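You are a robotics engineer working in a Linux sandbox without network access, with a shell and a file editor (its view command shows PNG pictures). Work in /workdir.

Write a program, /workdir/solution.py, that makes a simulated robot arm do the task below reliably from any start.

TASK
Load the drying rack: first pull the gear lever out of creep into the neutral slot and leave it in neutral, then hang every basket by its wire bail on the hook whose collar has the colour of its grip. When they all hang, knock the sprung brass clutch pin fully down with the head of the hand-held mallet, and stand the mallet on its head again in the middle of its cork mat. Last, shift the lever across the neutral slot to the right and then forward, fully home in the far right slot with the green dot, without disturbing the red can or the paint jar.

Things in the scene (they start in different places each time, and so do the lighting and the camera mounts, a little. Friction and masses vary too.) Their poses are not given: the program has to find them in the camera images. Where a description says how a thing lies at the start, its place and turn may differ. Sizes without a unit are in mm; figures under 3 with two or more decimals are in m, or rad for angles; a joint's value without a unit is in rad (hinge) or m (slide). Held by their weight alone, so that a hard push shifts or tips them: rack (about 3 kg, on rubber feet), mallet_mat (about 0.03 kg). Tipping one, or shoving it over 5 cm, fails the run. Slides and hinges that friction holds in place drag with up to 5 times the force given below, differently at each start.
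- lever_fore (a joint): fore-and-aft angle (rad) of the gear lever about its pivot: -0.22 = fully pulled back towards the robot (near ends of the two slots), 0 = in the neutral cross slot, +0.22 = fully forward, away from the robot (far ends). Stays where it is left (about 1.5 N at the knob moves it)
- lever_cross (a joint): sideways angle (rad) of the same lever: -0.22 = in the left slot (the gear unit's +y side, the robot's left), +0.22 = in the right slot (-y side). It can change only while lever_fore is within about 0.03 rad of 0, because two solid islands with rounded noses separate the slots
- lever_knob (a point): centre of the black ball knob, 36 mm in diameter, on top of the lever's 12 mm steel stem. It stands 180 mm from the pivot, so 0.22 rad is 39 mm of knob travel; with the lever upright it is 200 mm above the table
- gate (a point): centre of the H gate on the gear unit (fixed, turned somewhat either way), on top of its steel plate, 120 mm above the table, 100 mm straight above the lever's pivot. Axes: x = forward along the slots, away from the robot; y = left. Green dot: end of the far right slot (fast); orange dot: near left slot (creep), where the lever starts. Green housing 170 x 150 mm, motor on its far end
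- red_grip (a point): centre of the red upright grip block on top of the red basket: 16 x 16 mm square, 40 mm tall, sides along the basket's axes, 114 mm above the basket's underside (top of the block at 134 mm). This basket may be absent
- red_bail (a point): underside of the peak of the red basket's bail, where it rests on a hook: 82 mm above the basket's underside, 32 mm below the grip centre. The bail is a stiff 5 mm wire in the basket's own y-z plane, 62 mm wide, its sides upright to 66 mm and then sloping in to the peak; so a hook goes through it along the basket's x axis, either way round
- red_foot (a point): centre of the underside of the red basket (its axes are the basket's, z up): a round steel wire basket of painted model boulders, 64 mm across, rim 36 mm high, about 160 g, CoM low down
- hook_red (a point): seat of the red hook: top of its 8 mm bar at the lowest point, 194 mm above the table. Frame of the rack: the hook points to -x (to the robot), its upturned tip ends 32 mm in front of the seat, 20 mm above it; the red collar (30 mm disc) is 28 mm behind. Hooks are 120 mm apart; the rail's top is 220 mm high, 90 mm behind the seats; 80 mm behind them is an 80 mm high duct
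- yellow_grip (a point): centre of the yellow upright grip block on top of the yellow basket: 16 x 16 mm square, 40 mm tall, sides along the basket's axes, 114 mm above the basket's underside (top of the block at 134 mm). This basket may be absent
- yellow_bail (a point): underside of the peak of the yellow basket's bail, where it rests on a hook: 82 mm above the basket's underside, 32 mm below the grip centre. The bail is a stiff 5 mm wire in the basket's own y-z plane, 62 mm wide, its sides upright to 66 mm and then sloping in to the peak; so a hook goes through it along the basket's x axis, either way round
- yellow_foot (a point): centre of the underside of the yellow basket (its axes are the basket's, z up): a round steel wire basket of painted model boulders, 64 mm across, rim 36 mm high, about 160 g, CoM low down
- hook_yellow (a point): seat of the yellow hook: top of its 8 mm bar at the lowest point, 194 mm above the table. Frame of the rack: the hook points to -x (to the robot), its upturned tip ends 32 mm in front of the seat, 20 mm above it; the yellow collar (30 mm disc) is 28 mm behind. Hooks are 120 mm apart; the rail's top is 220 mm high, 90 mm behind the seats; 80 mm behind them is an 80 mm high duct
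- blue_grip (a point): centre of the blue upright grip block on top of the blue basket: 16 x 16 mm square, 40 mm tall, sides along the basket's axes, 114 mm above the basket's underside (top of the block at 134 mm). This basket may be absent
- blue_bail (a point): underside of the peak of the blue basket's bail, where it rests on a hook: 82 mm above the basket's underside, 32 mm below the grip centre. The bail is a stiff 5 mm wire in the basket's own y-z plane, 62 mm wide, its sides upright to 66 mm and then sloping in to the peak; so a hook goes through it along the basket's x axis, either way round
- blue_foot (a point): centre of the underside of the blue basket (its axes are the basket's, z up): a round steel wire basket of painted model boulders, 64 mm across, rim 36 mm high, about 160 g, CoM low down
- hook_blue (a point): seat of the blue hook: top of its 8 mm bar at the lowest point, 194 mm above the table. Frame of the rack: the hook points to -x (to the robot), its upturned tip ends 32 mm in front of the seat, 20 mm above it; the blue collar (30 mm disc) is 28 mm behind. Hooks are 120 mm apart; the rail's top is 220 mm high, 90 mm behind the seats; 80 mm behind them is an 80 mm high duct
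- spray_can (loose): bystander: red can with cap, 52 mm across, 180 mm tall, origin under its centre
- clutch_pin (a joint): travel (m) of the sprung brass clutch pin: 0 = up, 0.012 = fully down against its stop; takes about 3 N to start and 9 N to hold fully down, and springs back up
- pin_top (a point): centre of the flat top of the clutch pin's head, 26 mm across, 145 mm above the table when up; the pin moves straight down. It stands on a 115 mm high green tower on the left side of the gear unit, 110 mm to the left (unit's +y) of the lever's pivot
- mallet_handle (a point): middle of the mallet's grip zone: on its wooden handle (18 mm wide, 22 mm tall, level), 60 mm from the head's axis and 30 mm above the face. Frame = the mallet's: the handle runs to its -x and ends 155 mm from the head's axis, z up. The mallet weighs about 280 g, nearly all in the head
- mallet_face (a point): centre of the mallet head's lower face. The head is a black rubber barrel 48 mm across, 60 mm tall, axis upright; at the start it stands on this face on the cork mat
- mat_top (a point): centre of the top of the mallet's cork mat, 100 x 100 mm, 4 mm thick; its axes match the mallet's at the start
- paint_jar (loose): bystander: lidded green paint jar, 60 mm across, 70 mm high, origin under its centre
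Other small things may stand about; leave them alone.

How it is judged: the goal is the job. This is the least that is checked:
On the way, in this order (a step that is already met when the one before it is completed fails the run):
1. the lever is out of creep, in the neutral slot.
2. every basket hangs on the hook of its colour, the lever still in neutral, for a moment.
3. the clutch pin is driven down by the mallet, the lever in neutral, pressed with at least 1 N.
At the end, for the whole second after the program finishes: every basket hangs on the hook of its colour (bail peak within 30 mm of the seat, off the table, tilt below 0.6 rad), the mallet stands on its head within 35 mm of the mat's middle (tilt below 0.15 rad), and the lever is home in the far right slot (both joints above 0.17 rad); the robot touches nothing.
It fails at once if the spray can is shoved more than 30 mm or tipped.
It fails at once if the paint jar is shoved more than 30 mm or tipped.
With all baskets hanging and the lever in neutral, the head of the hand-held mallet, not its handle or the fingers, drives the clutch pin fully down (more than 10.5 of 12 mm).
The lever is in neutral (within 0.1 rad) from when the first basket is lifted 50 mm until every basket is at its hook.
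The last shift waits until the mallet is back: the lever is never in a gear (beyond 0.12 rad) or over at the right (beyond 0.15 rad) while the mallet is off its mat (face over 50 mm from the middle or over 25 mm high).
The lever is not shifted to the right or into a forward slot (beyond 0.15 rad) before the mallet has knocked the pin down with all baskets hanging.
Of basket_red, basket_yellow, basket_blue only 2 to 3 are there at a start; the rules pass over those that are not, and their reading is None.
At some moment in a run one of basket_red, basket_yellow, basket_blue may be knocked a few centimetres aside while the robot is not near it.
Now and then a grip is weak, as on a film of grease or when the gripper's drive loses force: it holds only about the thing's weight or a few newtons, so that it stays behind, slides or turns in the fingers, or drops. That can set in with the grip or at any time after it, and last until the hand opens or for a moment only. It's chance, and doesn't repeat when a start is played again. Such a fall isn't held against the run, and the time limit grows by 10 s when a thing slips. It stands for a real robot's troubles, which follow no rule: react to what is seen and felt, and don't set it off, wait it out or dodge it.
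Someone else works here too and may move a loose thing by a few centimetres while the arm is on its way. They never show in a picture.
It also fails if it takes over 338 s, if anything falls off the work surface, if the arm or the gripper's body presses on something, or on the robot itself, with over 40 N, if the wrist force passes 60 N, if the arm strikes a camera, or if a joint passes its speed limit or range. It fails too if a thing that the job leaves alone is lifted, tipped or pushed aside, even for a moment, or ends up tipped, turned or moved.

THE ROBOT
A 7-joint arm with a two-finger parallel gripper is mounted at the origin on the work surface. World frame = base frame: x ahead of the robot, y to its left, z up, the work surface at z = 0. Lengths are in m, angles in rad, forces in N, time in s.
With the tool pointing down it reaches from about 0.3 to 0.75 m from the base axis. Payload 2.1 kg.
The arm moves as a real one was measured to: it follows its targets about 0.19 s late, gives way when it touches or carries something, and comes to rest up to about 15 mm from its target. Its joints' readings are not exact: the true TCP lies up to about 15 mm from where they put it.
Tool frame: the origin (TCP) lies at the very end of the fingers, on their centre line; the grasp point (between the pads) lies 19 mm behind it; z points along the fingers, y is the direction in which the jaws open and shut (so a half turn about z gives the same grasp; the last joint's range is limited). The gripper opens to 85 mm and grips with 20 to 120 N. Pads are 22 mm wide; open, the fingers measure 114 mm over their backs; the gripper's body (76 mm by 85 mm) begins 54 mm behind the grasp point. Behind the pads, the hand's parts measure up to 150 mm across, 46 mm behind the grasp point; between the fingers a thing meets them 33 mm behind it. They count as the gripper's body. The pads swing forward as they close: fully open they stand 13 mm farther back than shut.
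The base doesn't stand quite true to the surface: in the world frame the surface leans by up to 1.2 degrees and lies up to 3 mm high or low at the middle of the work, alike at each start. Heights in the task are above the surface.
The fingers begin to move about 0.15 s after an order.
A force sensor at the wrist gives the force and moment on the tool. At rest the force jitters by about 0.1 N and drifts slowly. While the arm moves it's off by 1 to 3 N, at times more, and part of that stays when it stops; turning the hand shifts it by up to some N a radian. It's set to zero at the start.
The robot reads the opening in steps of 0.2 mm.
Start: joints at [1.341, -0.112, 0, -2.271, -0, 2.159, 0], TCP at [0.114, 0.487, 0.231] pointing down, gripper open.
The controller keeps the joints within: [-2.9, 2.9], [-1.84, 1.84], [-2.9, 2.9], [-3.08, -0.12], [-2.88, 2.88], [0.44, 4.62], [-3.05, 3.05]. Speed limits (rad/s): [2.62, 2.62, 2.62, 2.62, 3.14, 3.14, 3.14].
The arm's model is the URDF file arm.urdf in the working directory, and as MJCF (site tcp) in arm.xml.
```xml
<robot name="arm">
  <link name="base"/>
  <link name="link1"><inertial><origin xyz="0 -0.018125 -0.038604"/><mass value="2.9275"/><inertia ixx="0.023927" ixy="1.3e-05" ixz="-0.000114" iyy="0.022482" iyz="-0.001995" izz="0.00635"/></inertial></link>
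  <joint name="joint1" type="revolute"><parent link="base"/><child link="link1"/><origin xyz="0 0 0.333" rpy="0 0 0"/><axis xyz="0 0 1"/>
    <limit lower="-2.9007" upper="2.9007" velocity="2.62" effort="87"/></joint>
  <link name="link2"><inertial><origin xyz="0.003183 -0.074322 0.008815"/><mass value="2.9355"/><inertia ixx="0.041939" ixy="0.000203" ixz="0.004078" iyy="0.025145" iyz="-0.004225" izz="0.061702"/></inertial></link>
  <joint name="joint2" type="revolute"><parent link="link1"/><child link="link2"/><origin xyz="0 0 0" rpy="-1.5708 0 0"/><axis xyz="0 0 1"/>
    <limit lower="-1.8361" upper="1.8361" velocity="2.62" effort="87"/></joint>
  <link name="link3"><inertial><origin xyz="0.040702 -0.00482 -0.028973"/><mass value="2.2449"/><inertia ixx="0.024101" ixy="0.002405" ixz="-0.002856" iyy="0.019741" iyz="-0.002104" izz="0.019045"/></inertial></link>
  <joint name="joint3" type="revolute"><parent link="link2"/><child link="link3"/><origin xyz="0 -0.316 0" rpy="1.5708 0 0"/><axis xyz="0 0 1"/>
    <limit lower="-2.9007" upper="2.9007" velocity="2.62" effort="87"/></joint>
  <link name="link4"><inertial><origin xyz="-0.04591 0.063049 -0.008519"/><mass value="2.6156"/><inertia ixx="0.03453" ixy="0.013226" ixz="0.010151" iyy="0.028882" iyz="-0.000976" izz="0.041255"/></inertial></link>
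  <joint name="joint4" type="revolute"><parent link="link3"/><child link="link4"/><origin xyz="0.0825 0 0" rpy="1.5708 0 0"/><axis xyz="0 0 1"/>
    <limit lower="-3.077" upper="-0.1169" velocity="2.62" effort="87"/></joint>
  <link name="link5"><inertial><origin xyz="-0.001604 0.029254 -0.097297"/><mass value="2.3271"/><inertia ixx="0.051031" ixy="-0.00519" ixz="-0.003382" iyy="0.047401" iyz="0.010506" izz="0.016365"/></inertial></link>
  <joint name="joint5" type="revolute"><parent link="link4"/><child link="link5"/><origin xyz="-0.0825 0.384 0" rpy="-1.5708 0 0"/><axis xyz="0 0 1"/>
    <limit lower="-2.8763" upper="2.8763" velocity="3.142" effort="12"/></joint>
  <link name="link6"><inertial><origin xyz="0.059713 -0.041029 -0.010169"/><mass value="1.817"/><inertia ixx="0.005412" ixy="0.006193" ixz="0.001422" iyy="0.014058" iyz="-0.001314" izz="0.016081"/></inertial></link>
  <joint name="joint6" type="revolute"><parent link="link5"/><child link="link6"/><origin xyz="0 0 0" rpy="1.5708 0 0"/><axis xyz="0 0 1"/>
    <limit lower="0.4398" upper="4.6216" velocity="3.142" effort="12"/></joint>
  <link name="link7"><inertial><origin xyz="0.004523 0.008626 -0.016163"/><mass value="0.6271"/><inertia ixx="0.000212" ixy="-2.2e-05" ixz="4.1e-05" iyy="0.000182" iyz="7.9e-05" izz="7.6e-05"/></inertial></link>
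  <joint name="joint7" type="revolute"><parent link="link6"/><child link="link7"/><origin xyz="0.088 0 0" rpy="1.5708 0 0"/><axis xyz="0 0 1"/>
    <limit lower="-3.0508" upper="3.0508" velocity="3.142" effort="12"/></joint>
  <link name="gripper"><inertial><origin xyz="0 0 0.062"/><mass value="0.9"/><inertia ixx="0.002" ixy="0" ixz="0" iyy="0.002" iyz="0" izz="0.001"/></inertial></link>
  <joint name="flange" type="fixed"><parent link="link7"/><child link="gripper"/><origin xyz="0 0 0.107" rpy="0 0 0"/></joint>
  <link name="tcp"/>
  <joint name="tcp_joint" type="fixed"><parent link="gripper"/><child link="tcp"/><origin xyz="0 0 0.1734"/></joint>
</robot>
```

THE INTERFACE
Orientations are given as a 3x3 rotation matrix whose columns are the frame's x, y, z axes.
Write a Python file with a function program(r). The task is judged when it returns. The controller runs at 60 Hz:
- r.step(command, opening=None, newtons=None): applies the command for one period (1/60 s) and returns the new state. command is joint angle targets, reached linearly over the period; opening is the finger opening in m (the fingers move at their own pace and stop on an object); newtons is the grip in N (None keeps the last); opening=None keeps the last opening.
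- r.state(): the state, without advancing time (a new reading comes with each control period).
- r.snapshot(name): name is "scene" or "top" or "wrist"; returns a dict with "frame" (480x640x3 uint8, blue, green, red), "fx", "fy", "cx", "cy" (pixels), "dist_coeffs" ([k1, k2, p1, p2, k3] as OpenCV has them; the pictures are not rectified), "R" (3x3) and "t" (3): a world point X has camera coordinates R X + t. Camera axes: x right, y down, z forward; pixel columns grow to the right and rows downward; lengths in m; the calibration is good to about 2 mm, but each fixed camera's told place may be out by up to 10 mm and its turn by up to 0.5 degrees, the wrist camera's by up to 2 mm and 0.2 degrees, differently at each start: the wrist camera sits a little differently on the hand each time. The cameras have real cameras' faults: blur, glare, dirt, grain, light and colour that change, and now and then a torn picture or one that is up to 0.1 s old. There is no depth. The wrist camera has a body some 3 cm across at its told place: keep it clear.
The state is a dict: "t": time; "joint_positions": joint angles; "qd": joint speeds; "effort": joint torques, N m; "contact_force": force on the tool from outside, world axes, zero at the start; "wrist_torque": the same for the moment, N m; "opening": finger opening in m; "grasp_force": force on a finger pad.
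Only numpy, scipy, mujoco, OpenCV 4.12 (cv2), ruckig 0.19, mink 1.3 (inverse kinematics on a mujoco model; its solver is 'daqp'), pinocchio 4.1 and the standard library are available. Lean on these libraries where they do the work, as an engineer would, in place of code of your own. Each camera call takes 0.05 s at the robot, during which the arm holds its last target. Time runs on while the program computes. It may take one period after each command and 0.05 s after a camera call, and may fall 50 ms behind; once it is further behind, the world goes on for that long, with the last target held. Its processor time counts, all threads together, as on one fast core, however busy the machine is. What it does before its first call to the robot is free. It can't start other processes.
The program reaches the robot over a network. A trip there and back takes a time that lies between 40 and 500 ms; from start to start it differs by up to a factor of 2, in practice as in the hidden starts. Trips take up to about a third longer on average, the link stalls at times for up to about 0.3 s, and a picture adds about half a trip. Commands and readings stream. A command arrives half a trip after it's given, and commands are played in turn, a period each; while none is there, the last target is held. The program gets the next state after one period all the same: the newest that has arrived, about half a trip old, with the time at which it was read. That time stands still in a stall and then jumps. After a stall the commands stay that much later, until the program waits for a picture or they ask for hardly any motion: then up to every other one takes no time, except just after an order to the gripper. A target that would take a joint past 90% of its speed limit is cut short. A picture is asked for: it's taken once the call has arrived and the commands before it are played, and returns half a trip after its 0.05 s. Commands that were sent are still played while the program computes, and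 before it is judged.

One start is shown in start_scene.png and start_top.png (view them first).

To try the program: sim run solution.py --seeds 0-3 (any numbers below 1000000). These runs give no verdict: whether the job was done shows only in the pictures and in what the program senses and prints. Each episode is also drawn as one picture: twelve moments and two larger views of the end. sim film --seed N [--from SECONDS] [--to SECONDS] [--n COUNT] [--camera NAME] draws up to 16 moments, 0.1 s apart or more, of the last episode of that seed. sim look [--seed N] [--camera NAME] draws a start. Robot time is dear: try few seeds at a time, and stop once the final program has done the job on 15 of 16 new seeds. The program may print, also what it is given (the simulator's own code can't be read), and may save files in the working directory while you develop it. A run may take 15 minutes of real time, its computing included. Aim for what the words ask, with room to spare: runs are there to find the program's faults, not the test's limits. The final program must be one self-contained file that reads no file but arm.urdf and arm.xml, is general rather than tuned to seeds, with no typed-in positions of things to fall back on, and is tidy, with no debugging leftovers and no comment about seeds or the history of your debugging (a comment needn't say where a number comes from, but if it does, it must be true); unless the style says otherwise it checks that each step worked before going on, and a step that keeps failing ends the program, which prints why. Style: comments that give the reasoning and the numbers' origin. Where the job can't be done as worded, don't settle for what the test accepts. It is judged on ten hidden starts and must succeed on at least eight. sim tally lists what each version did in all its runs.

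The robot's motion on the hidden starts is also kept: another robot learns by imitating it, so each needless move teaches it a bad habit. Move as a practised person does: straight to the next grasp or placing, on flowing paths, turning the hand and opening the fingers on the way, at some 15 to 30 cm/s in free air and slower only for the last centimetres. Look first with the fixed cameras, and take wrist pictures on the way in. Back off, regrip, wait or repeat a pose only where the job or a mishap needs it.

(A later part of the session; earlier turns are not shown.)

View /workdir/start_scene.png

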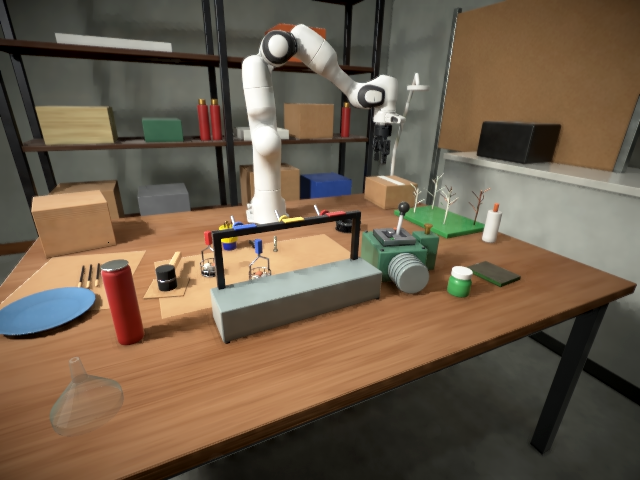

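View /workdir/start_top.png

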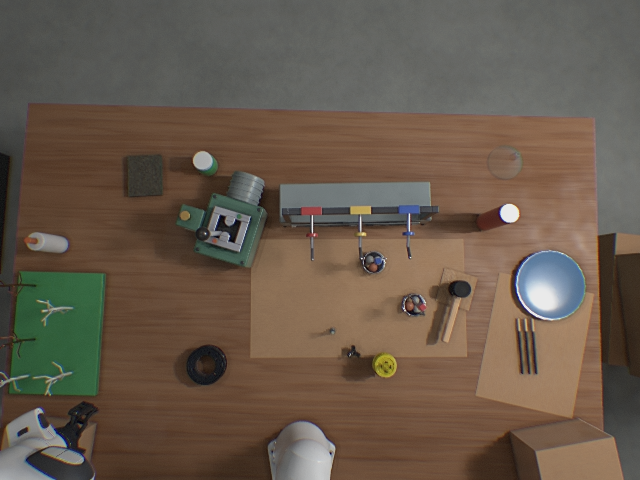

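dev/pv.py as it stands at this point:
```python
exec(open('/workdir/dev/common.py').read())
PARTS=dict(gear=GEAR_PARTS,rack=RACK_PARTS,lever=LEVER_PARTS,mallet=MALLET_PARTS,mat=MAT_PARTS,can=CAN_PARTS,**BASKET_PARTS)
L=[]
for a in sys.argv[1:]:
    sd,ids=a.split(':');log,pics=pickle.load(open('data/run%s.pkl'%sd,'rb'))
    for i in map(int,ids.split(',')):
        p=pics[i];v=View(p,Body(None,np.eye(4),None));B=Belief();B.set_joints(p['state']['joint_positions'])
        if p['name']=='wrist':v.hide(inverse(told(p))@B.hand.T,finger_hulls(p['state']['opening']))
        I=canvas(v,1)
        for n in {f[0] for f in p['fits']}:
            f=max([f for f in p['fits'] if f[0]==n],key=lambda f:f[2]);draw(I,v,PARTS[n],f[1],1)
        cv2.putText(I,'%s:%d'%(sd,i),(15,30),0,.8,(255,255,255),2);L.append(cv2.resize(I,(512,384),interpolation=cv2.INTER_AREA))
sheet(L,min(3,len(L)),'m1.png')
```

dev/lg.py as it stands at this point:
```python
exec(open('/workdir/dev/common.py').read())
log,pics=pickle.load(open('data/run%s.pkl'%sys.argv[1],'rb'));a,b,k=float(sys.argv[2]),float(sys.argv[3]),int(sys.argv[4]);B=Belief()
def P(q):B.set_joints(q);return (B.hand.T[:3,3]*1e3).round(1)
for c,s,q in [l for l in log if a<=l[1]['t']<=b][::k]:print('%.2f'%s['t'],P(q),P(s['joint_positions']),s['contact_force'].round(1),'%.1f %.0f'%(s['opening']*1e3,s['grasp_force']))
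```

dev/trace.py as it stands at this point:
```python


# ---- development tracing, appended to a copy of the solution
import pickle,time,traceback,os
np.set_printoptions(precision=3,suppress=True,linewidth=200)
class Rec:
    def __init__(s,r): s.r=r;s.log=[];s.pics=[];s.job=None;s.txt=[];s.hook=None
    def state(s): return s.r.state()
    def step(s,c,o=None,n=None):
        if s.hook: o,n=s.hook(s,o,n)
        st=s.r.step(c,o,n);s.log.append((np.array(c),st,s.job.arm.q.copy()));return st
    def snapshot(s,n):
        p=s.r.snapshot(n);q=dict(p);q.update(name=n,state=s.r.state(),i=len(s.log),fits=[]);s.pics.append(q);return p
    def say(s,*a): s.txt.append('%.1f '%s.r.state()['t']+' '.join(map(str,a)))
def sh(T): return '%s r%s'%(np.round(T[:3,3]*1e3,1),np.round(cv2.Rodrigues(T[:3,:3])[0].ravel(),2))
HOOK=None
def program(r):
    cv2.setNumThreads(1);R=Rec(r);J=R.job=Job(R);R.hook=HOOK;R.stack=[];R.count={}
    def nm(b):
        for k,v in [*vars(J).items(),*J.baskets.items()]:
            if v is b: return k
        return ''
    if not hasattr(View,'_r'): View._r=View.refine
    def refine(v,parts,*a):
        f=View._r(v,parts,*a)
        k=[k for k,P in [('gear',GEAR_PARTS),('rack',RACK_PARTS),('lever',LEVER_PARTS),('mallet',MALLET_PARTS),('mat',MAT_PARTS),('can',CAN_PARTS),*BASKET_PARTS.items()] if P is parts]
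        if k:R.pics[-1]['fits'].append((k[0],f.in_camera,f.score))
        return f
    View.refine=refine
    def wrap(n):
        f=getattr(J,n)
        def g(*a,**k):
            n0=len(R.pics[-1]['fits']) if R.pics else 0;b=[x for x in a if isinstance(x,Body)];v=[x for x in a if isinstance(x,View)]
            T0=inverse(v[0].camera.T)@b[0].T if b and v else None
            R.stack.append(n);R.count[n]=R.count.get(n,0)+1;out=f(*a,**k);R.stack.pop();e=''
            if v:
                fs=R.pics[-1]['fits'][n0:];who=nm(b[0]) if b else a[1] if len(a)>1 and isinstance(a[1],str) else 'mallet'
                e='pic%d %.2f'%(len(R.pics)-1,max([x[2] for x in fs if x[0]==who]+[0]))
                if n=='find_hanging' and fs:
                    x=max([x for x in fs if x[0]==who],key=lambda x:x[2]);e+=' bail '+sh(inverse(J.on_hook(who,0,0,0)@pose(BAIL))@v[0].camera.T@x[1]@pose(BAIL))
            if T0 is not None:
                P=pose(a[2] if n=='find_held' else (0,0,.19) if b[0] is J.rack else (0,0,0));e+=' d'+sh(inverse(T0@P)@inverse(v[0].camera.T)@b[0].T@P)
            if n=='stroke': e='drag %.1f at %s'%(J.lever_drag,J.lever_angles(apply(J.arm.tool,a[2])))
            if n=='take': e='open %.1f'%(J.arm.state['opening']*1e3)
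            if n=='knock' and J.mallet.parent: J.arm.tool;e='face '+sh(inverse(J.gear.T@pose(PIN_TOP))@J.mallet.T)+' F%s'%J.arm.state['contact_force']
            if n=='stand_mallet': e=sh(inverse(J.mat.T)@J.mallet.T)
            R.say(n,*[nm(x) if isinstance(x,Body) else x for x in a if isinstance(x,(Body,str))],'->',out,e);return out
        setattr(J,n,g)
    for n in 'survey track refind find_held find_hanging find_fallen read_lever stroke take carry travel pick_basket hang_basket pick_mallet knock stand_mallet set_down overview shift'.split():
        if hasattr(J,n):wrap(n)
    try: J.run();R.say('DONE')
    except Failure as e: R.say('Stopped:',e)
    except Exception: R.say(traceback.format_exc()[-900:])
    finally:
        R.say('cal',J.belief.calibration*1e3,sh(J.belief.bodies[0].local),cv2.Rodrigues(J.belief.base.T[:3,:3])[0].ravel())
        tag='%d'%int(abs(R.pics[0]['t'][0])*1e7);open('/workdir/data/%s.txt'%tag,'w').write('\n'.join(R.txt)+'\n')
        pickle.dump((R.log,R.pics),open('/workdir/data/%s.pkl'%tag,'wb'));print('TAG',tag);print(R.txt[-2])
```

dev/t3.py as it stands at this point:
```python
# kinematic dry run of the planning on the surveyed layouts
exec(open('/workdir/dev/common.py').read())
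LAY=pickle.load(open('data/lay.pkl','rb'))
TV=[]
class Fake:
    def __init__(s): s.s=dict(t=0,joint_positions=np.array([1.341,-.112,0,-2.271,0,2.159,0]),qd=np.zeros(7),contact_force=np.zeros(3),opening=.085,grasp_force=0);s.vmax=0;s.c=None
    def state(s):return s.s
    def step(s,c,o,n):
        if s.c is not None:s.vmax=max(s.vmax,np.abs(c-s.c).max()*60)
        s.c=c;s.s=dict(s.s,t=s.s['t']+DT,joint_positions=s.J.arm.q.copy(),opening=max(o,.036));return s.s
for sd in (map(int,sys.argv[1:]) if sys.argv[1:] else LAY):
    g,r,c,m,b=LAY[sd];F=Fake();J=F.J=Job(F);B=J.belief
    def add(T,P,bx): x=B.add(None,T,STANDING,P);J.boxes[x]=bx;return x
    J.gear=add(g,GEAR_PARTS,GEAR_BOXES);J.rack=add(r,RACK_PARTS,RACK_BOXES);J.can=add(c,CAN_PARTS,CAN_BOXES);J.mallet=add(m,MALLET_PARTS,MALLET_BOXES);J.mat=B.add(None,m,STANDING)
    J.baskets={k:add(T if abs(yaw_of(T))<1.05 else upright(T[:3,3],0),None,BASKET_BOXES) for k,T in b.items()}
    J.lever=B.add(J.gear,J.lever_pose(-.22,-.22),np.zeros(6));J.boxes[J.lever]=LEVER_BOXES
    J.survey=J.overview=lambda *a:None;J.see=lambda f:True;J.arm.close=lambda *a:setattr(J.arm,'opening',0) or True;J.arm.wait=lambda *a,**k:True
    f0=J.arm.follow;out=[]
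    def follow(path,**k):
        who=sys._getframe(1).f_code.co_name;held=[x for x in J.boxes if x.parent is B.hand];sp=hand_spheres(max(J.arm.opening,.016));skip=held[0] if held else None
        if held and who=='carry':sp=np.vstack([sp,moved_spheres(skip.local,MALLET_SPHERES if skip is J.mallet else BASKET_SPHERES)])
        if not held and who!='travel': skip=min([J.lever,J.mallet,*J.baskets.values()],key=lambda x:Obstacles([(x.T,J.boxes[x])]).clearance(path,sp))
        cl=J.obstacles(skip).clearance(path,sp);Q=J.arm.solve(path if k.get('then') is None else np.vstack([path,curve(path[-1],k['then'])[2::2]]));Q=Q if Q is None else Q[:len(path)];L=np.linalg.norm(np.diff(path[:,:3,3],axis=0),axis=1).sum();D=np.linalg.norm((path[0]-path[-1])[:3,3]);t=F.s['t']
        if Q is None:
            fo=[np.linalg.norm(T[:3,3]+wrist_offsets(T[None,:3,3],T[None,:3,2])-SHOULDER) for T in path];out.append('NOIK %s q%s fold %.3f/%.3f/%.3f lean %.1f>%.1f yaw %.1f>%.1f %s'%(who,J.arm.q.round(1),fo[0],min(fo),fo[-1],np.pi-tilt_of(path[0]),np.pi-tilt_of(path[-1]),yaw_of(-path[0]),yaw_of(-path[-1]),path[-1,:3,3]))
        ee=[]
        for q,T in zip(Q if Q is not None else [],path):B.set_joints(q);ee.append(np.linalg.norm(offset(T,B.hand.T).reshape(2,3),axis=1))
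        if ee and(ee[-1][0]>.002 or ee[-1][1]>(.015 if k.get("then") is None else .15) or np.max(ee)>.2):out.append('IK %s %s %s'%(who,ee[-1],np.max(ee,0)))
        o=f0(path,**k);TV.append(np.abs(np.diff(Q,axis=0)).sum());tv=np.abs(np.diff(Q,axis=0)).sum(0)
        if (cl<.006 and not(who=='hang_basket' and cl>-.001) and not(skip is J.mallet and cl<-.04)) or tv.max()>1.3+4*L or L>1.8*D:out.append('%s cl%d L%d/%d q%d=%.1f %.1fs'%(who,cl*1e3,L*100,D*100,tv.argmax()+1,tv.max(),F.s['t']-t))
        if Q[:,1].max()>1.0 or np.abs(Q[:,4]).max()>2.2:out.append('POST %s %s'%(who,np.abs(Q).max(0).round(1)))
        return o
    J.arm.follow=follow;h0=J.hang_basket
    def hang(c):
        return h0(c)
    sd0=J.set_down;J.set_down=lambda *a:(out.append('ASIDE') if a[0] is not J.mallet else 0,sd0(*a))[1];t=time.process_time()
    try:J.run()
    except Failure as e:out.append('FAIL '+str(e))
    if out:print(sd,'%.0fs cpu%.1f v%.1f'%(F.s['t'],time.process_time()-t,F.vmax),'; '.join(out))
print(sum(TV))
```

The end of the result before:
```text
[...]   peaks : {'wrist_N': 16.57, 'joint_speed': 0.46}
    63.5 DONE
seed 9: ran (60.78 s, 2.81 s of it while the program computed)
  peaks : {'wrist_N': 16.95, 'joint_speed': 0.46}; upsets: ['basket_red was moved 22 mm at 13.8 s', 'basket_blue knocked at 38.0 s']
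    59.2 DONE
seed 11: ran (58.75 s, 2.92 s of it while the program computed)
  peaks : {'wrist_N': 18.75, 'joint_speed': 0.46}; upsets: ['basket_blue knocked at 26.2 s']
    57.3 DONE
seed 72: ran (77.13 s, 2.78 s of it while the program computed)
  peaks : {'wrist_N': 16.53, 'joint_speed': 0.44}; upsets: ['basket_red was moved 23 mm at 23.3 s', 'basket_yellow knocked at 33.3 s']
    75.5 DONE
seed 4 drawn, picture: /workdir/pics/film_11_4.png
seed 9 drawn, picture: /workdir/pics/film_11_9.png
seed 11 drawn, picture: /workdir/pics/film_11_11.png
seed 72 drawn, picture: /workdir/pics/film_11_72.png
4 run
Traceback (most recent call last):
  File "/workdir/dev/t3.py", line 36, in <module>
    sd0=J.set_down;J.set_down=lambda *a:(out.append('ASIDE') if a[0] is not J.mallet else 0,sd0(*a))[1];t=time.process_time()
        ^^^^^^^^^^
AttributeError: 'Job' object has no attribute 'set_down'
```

```bash
cd /workdir; export OMP_NUM_THREADS=1; sed -i 's/set_down/set_aside/g' dev/t3.py; sed -i 's/set_down overview/set_aside stand_up search_for give_up_hold/' dev/trace.py; sed -i 's/J.arm.wait=lambda \*a,\*\*k:True/J.arm.wait=lambda *a,**k:True;k0=J.knock;J.knock=lambda:k0() or True/' dev/t3.py; python dev/t3.py | cut -c1-200; for s in 4 9 11 72; do echo == $s; grep -E "False|find_held|find_hang|refind|knock|rack|stroke.*drag ([^3]|3.[^0])" data/run$s.txt | grep -v "rack -> False" | sed 's/-> True//; s/  */ /g' | cut -c1-90; done; cat > dev/ends.py <<'E'
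import cv2,sys,glob,os,numpy as np
L=[]
for s in sys.argv[1:]:
    I=cv2.imread(max(glob.glob(f'/workdir/pics/film_*_{s}.png'),key=os.path.getmtime))[675:]
    I=np.hstack([cv2.resize(I[:,:600],(240,180),interpolation=cv2.INTER_AREA),I[130:310,810:1090]]);cv2.putText(I,s,(245,20),0,.6,(255,255,255),2);L.append(I)
n=2 if len(L)<5 else 3
while len(L)%n:L.append(L[0]*0)
cv2.imwrite('/workdir/m2.png',np.vstack([np.hstack(L[i:i+n]) for i in range(0,len(L),n)]))
E
python dev/ends.py 4 9 11 72
```

View /workdir/m2.png

```text
15 42s cpu2.5 v1.8 carry cl9 L20/17 q3=2.4 2.5s
21 48s cpu2.8 v2.2 take cl15 L13/8 q6=1.9 2.1s
40 50s cpu3.0 v2.1 carry cl3 L27/15 q3=2.0 2.5s
62 19s cpu1.5 v2.2 POST take [2.8 0.5 2.5 2.7 2.8 2.7 2.9]; POST carry [2.8 0.5 2.5 2.7 2.8 4.  2.9]; NOIK carry q[-1.   0.8  1.5 -2.4  1.7  4.1 -1.6] fold 0.296/0.295/0.324 lean 0.3>0.3 yaw -0.1>-0.1
69 9s cpu0.9 v1.5 NOIK carry q[ 1.7 -1.2 -2.  -2.7 -0.   4.1 -1.3] fold 0.310/0.251/0.251 lean 1.1>0.6 yaw 0.2>0.0 [ 0.467 -0.038  0.245]; FAIL the path leaves the reach of the arm
77 48s cpu3.0 v2.8 carry cl5 L34/26 q1=2.2 2.9s
4913.904770948524
== 4
4.3 track gear pic2 0.79 d[18.5 0.1 1.4] r[-0. -0.03 0.03]
4.3 track lever pic2 0.90 d[ 0. 0. -0.] r[0.01 0.04 0. ]
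11.1 track gear pic3 0.81 d[-0. -0.4 -0.4] r[-0. -0. 0.]
11.1 track lever pic3 0.91 d[-0. 0. 0.] r[-0. -0. -0.]
13.9 track rack pic4 0.64 d[-4.7 -5.1 0.9] r[-0. -0. 0.]
13.9 refind blue pic4 0.71 d[ 4.6 -0.1 -1.1] r[-0. 0. 0.16]
20.2 find_held blue pic5 0.66 d[ 1.4 -0.4 -2.7] r[ 0.01 -0.09 0.01]
20.3 track rack pic5 0.64 d[-2.9 -2.5 -6. ] r[-0.01 0.01 -0. ]
23.9 track rack pic6 0.64 d[0.9 1.4 0.9] r[0. 0. 0.]
23.9 find_hanging blue pic6 0.66 bail [ 6.5 3.9 -0.2] r[ 0. -0.14 0.01]
26.2 track rack pic7 0.52 d[-0.1 0.4 0.1] r[ 0. -0. -0.]
26.4 refind yellow pic7 0.77 d[ 1.4 -5.6 -0.6] r[ 0. -0. -0.22]
30.7 find_held yellow pic8 0.69 d[ 3.6 -0.4 -1.8] r[-0. 0. 0.02]
30.8 track rack pic8 0.48 d[2. 0.4 0.5] r[ 0. -0. 0.]
34.3 track rack pic9 0.64 d[1. 0.2 0.2] r[0. 0. 0.]
34.3 find_hanging yellow pic9 0.68 bail [3.5 1.1 0.3] r[-0. -0.08 0. ]
36.6 refind mallet pic10 0.88 d[ 2.9 -1.9 0.1] r[-0. -0. -0.01]
36.6 track mat pic10 0.76 d[ 6. -10.3 0.1] r[-0. -0. -0.03]
42.8 find_held mallet pic11 0.91 d[ 1.1 -1.2 -3.6] r[ 0. -0.11 0. ]
44.1 knock face [ 1.9 -1.6 -3.2] r[ 0. -0.01 -0. ] F[-6.111 -1.468 17.95 ]
48.9 find_held mallet pic12 0.96 d[1.4 0.4 2.2] r[ 0. 0.16 -0. ]
52.2 refind mallet pic13 0.90 d[1.3 2.1 0.1] r[ 0. -0. 0.01]
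52.2 track mat pic13 0.42 d[1.3 0.1 0.8] r[-0. -0. -0.]
56.0 track gear pic14 0.80 d[ 0. 0.2 -0.3] r[-0. -0. 0.]
56.0 track lever pic14 0.89 d[-0. 0. 0.] r[-0. -0. -0.]
60.1 stroke drag 5.9 at [-0.002 0.205]
61.5 stroke drag 5.9 at [0.232 0.202]
63.5 track gear pic15 0.77 d[-0.3 -0.1 -0.2] r[-0. -0. 0.]
63.5 track lever pic15 0.93 d[-0. -0. -0.] r[ 0. -0.01 0. ]
== 9
4.0 track gear pic2 0.72 d[-0.4 -4.1 3.6] r[-0. -0.02 0.02]
4.1 track lever pic2 0.82 d[-0. -0. -0.] r[ 0.01 -0.01 -0. ]
8.0 stroke drag 5.6 at [-0.015 -0.21 ]
9.3 stroke drag 5.6 at [-0.03 0.004]
11.0 track gear pic3 0.79 d[-0.1 -0.7 -0. ] r[-0. -0.01 0. ]
11.1 track lever pic3 0.91 d[-0. -0. -0.1] r[ 0. -0.03 0. ]
14.4 track rack pic4 0.51 d[-6.1 -0. 2.1] r[-0.01 -0. 0.01]
14.5 refind red pic4 0.69 d[-10.5 -7.8 -4.8] r[-0.01 0.01 -0.05]
19.5 find_held red pic5 0.61 d[-6. -0.6 -0.4] r[ 0.01 -0.24 -0.02]
19.5 track rack pic5 0.56 d[0.6 1.8 3.2] r[-0. -0. -0.]
22.9 track rack pic6 0.62 d[-0.2 1.4 0.3] r[ 0. 0. -0.]
22.9 find_hanging red pic6 0.65 bail [1.7 0.5 0.7] r[-0. -0.01 0.04]
24.8 track rack pic7 0.63 d[-0. -0.3 -0.1] r[-0. 0. 0.]
24.9 refind blue pic7 0.68 d[-0.9 -2.6 -0.8] r[-0. -0. -0.07]
29.5 find_held blue pic8 0.63 d[ 1.3 0.2 -3.4] r[-0. -0.04 -0.02]
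29.5 track rack pic8 0.56 d[-0.5 -1.8 -1.2] r[-0. 0. -0.]
32.8 track rack pic9 0.65 d[0.1 0.2 0.3] r[0. 0. 0.]
32.8 find_hanging blue pic9 0.64 bail [2.1 0.5 0.1] r[ 0. -0.02 0.01]
34.5 refind mallet pic10 0.86 d[ 1.4 0.4 -0.4] r[ 0. -0. -0.01]
34.5 track mat pic10 0.70 d[-4.3 5.5 -0.2] r[0. 0. 0.02]
40.4 find_held mallet pic11 0.82 d[ 1.3 1.2 -0.2] r[ 0. 0. -0.]
41.6 knock face [ 0.5 -2.3 -7.9] r[-0. -0.01 -0. ] F[-7.975 -6.1 11.973]
46.3 find_held mallet pic12 0.92 d[ 0.7 0. -0.6] r[-0. 0.01 -0. ]
49.2 refind mallet pic13 0.84 d[0.5 1.7 0. ] r[-0. -0. 0.01]
49.2 track mat pic13 0.70 d[ 0.4 0.2 -0. ] r[0. 0. 0.]
52.9 track gear pic14 0.78 d[ 0.3 -0.1 -0.1] r[-0. -0. -0.]
52.9 track lever pic14 0.86 d[ 0. 0. -0.] r[0. 0. 0.]
55.9 stroke drag 5.6 at [-0.017 0.211]
57.4 stroke drag 5.6 at [0.232 0.208]
59.2 track gear pic15 0.70 d[-0.3 -0.3 -0.1] r[-0. -0. 0.]
59.2 track lever pic15 0.91 d[-0. -0. 0.] r[ 0. -0.01 0. ]
== 11
4.3 track gear pic2 0.78 d[26.5 11.4 2.8] r[ 0.01 -0.03 0.01]
4.4 track lever pic2 0.92 d[ 0. -0. -0.] r[ 0.01 0.04 -0. ]
8.0 stroke drag 5.4 at [-0.011 -0.209]
9.3 stroke drag 5.4 at [-0.028 -0.003]
11.1 track gear pic3 0.81 d[-0.2 0. 0.2] r[ 0. -0. 0.]
11.2 track lever pic3 0.87 d[-0. -0. -0.] r[ 0.01 -0.03 0. ]
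13.1 track rack pic4 0.51 d[-0.5 0.6 -0.7] r[-0. 0. 0.]
13.1 refind blue pic4 0.63 d[ 1.1 0.1 -0. ] r[-0. -0. 0.14]
17.3 find_held blue pic5 0.66 d[ 1.6 -0. 0. ] r[ 0. -0.02 -0.01]
17.3 track rack pic5 0.57 d[-0.1 2.8 0.6] r[0. 0.01 0. ]
20.9 track rack pic6 0.62 d[0.2 0.4 0.6] r[0. 0. 0.]
20.9 find_hanging blue pic6 0.67 bail [-0.3 -0.4 1.5] r[ 0. -0.02 0. ]
22.9 track rack pic7 0.58 d[-1.6 2.7 -0.4] r[0.01 0. 0. ]
23.0 refind yellow pic7 0.74 d[ 1.8 -0.1 -0.5] r[-0. 0. -0.05]
28.0 find_held yellow pic8 0.63 d[-0.8 -0.4 -4.9] r[-0. -0.07 0.01]
28.0 track rack pic8 0.57 d[-0.5 -0.6 0.8] r[-0. 0. 0.]
31.2 track rack pic9 0.58 d[-0.2 1.3 0.3] r[0. 0. 0.]
31.2 find_hanging yellow pic9 0.62 bail [0.6 1.7 1.7] r[-0.01 -0.01 0.04]
33.3 refind mallet pic10 0.87 d[-1.5 0.7 -0.2] r[ 0. -0. -0.01]
33.3 track mat pic10 0.39 d[24.2 2.6 0.4] r[-0. -0. -0.03]
39.0 find_held mallet pic11 0.93 d[-1.5 1.2 -5.3] r[0. 0.05 0. ]
40.2 knock face [ 1.3 -0.7 -5.1] r[-0. -0.01 -0.01] F[-8.739 0.818 13.441]
44.9 find_held mallet pic12 0.96 d[ 4. 0. -2.2] r[-0. 0.05 -0. ]
47.9 refind mallet pic13 0.80 d[-0.7 4.1 0.2] r[ 0. -0. 0.01]
47.9 track mat -> False pic13 0.23 d[ 0. -0. -0.] r[0. 0. 0.]
51.0 track gear pic14 0.80 d[-0. 0.1 -0.2] r[ 0. -0. 0.]
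51.1 track lever pic14 0.86 d[ 0. 0. -0.] r[-0. -0. -0.]
54.0 stroke drag 5.4 at [-0.021 0.213]
55.4 stroke drag 5.4 at [0.232 0.211]
57.2 track gear pic15 0.76 d[-0.1 -0.1 -0.2] r[ 0. -0. 0.]
57.3 track lever pic15 0.93 d[ 0. -0. -0.] r[0. 0. 0.]
== 72
3.4 track gear pic1 0.72 d[ 3.3 3. -0.3] r[ 0. -0.02 0.02]
3.4 track lever pic1 0.86 d[ 0. -0. 0.] r[0.02 0.01 0. ]
7.8 stroke drag 6.8 at [-0.01 -0.196]
9.3 stroke drag 6.8 at [-0.016 0.01 ]
11.4 track gear pic2 0.70 d[ 0.1 -0.2 0.5] r[ 0. -0. 0.]
11.4 track lever pic2 0.87 d[-0. 0. 0.] r[ 0.01 -0.02 0. ]
13.9 track rack pic3 0.72 d[ 1.1 6. -0.1] r[-0. 0. 0.02]
14.0 refind blue pic3 0.68 d[-3.5 -4.5 0.9] r[-0.01 -0. -0.02]
18.4 find_held blue pic4 0.63 d[-2.6 0.3 2.7] r[-0. -0.02 -0.01]
22.1 track rack pic5 0.58 d[-3.7 -1.9 3.8] r[-0.01 -0. -0. ]
22.1 find_hanging blue pic5 0.60 bail [ 3.9 -1.4 -1.6] r[0. 0.07 0.01]
24.3 refind yellow pic6 0.61 d[-0.6 -0.8 0.3] r[ 0. 0. -0.03]
28.4 find_held yellow pic7 0.61 d[2.2 0.7 0.5] r[ 0. -0.02 0.02]
28.5 track rack pic7 0.46 d[ 0.4 -1.2 0.4] r[0. 0. 0.]
32.0 track rack pic8 0.54 d[ 0.3 -0.3 0.2] r[0. 0. 0.]
32.0 find_hanging yellow pic8 0.58 bail [-0.5 -0.7 1.4] r[-0.01 -0.02 -0.03]
34.9 refind red pic9 0.69 d[18. 13.2 -0.1] r[ 0. -0. -0.11]
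39.9 find_held red pic10 0.65 d[1.9 1. 0.1] r[-0. -0.01 0.02]
39.9 track rack pic10 0.49 d[-0.2 -0. -0.1] r[ 0. 0. -0.]
43.6 track rack pic11 0.57 d[ 0.2 -0.6 -0.2] r[0. 0. 0.]
43.6 find_hanging red pic11 0.63 bail [-0.1 -0.6 1.2] r[-0.01 -0.02 -0.02]
47.0 refind mallet pic12 0.87 d[-1.9 3. -0.5] r[ 0. 0. -0.01]
47.0 track mat pic12 0.75 d[-8.4 9.4 -0.1] r[ 0. 0. -0.03]
54.0 find_held mallet pic13 0.92 d[1.1 0.2 0.7] r[ 0. -0. -0.]
55.4 knock face [ 1.5 -2.3 -11.8] r[-0. -0. -0.] F[-6.072 -5.757 12.148]
60.9 find_held mallet pic14 0.94 d[-0.3 0.1 -0.1] r[ 0. -0.02 -0. ]
64.2 refind mallet pic15 0.87 d[ 1.7 3.3 -0.3] r[-0. -0. 0.01]
64.2 track mat pic15 0.68 d[0.8 0. 0.2] r[-0. 0. -0.]
68.6 track gear pic16 0.71 d[-0.9 0.8 -0.8] r[ 0. 0. -0.]
68.6 track lever pic16 0.89 d[ 0. -0. 0.] r[-0. -0. -0.]
72.0 stroke drag 6.8 at [-0.013 0.214]
73.4 stroke drag 6.8 at [0.231 0.212]
75.5 track gear pic17 0.65 d[-0.3 0. -0.3] r[ 0. -0. 0.]
75.5 track lever pic17 0.90 d[ 0. -0. -0.] r[ 0. 0. -0.]
```

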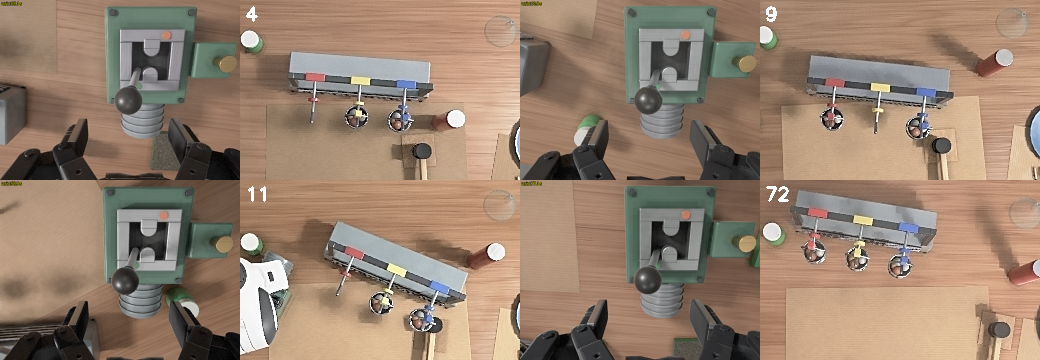

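```bash
cd /workdir; python dev/pv.py 9:4,5 4:5,11,12 11:10; python dev/lg.py 9 15.6 18.2 7
```

View /workdir/m1.png

```text
15.61 [ 511.7 -166.9  103. ] [ 499.2 -171.6  114.1] [-2.5 -2.   0. ] 50.0 0
15.72 [ 511.7 -166.9  103. ] [ 507.2 -169.2  108.3] [-2.3 -2.1 -0.8] 50.0 0
15.82 [ 511.7 -166.9  103. ] [ 511.3 -167.   106. ] [-2.4 -1.8  0.1] 50.0 0
15.93 [ 511.7 -166.9  103. ] [ 512.7 -165.8  105.3] [-2.4 -1.8 -0.4] 50.0 0
16.04 [ 511.7 -166.9  103. ] [ 513.4 -165.4  104.8] [-2.6 -2.2 -0.4] 46.5 0
16.17 [ 511.7 -166.9  103. ] [ 513.5 -165.6  104.6] [-2.7 -2.  -0.5] 28.1 0
16.30 [ 511.7 -166.9  103. ] [ 513.5 -166.1  104.5] [-2.8 -1.7 -0.3] 15.0 78
16.49 [ 511.6 -166.9  103.3] [ 513.6 -166.2  104.5] [-2.9 -2.3 -0.3] 15.0 78
16.61 [ 509.8 -165.2  108.5] [ 513.6 -166.2  104.4] [-2.7 -2.  -0.7] 15.4 46
16.71 [ 502.4 -158.5  120.8] [ 513.6 -166.3  104.4] [-2.8 -1.9 -0.9] 15.4 45
16.81 [ 491.  -148.3  131.8] [ 513.4 -166.7  105.1] [-2.5 -2.5 -3.8] 15.4 45
16.93 [ 480.6 -139.1  139. ] [ 510.5 -163.4  113.9] [-2.6 -3.  -4.2] 15.4 45
17.08 [ 472.5 -131.6  144.3] [ 500.1 -151.6  132.9] [-2.  -2.4 -1.6] 15.4 45
17.18 [ 465.7 -124.8  149. ] [ 492.2 -144.1  140. ] [-2.7 -2.2 -1.5] 15.4 45
17.27 [ 459.9 -118.5  153.7] [ 486.2 -137.6  144.5] [-2.7 -1.7 -2.2] 15.4 45
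17.43 [ 454.7 -112.4  158.9] [ 475.6 -127.8  149.2] [-3.  -2.8 -1.9] 15.4 45
17.52 [ 450.2 -106.3  164.7] [ 470.1 -122.3  151.2] [-2.7 -2.8 -2.7] 15.4 45
17.67 [446.7 -99.8 171.6] [ 463.2 -113.6  156.3] [-2.6 -2.4 -2.1] 15.4 45
17.73 [444.4 -92.4 180.1] [ 460.3 -109.8  159.1] [-2.4 -2.2 -1.9] 15.4 45
17.85 [444.3 -83.3 190.9] [ 455.5 -103.2  164.2] [-2.1 -2.4 -2.7] 15.4 45
17.96 [446.5 -70.8 203.8] [451.1 -96.7 169.4] [-2.  -2.  -2.5] 15.0 83
18.12 [449.6 -54.4 216.4] [447.8 -86.7 182.1] [-3.4 -3.1 -2.4] 15.0 82
```

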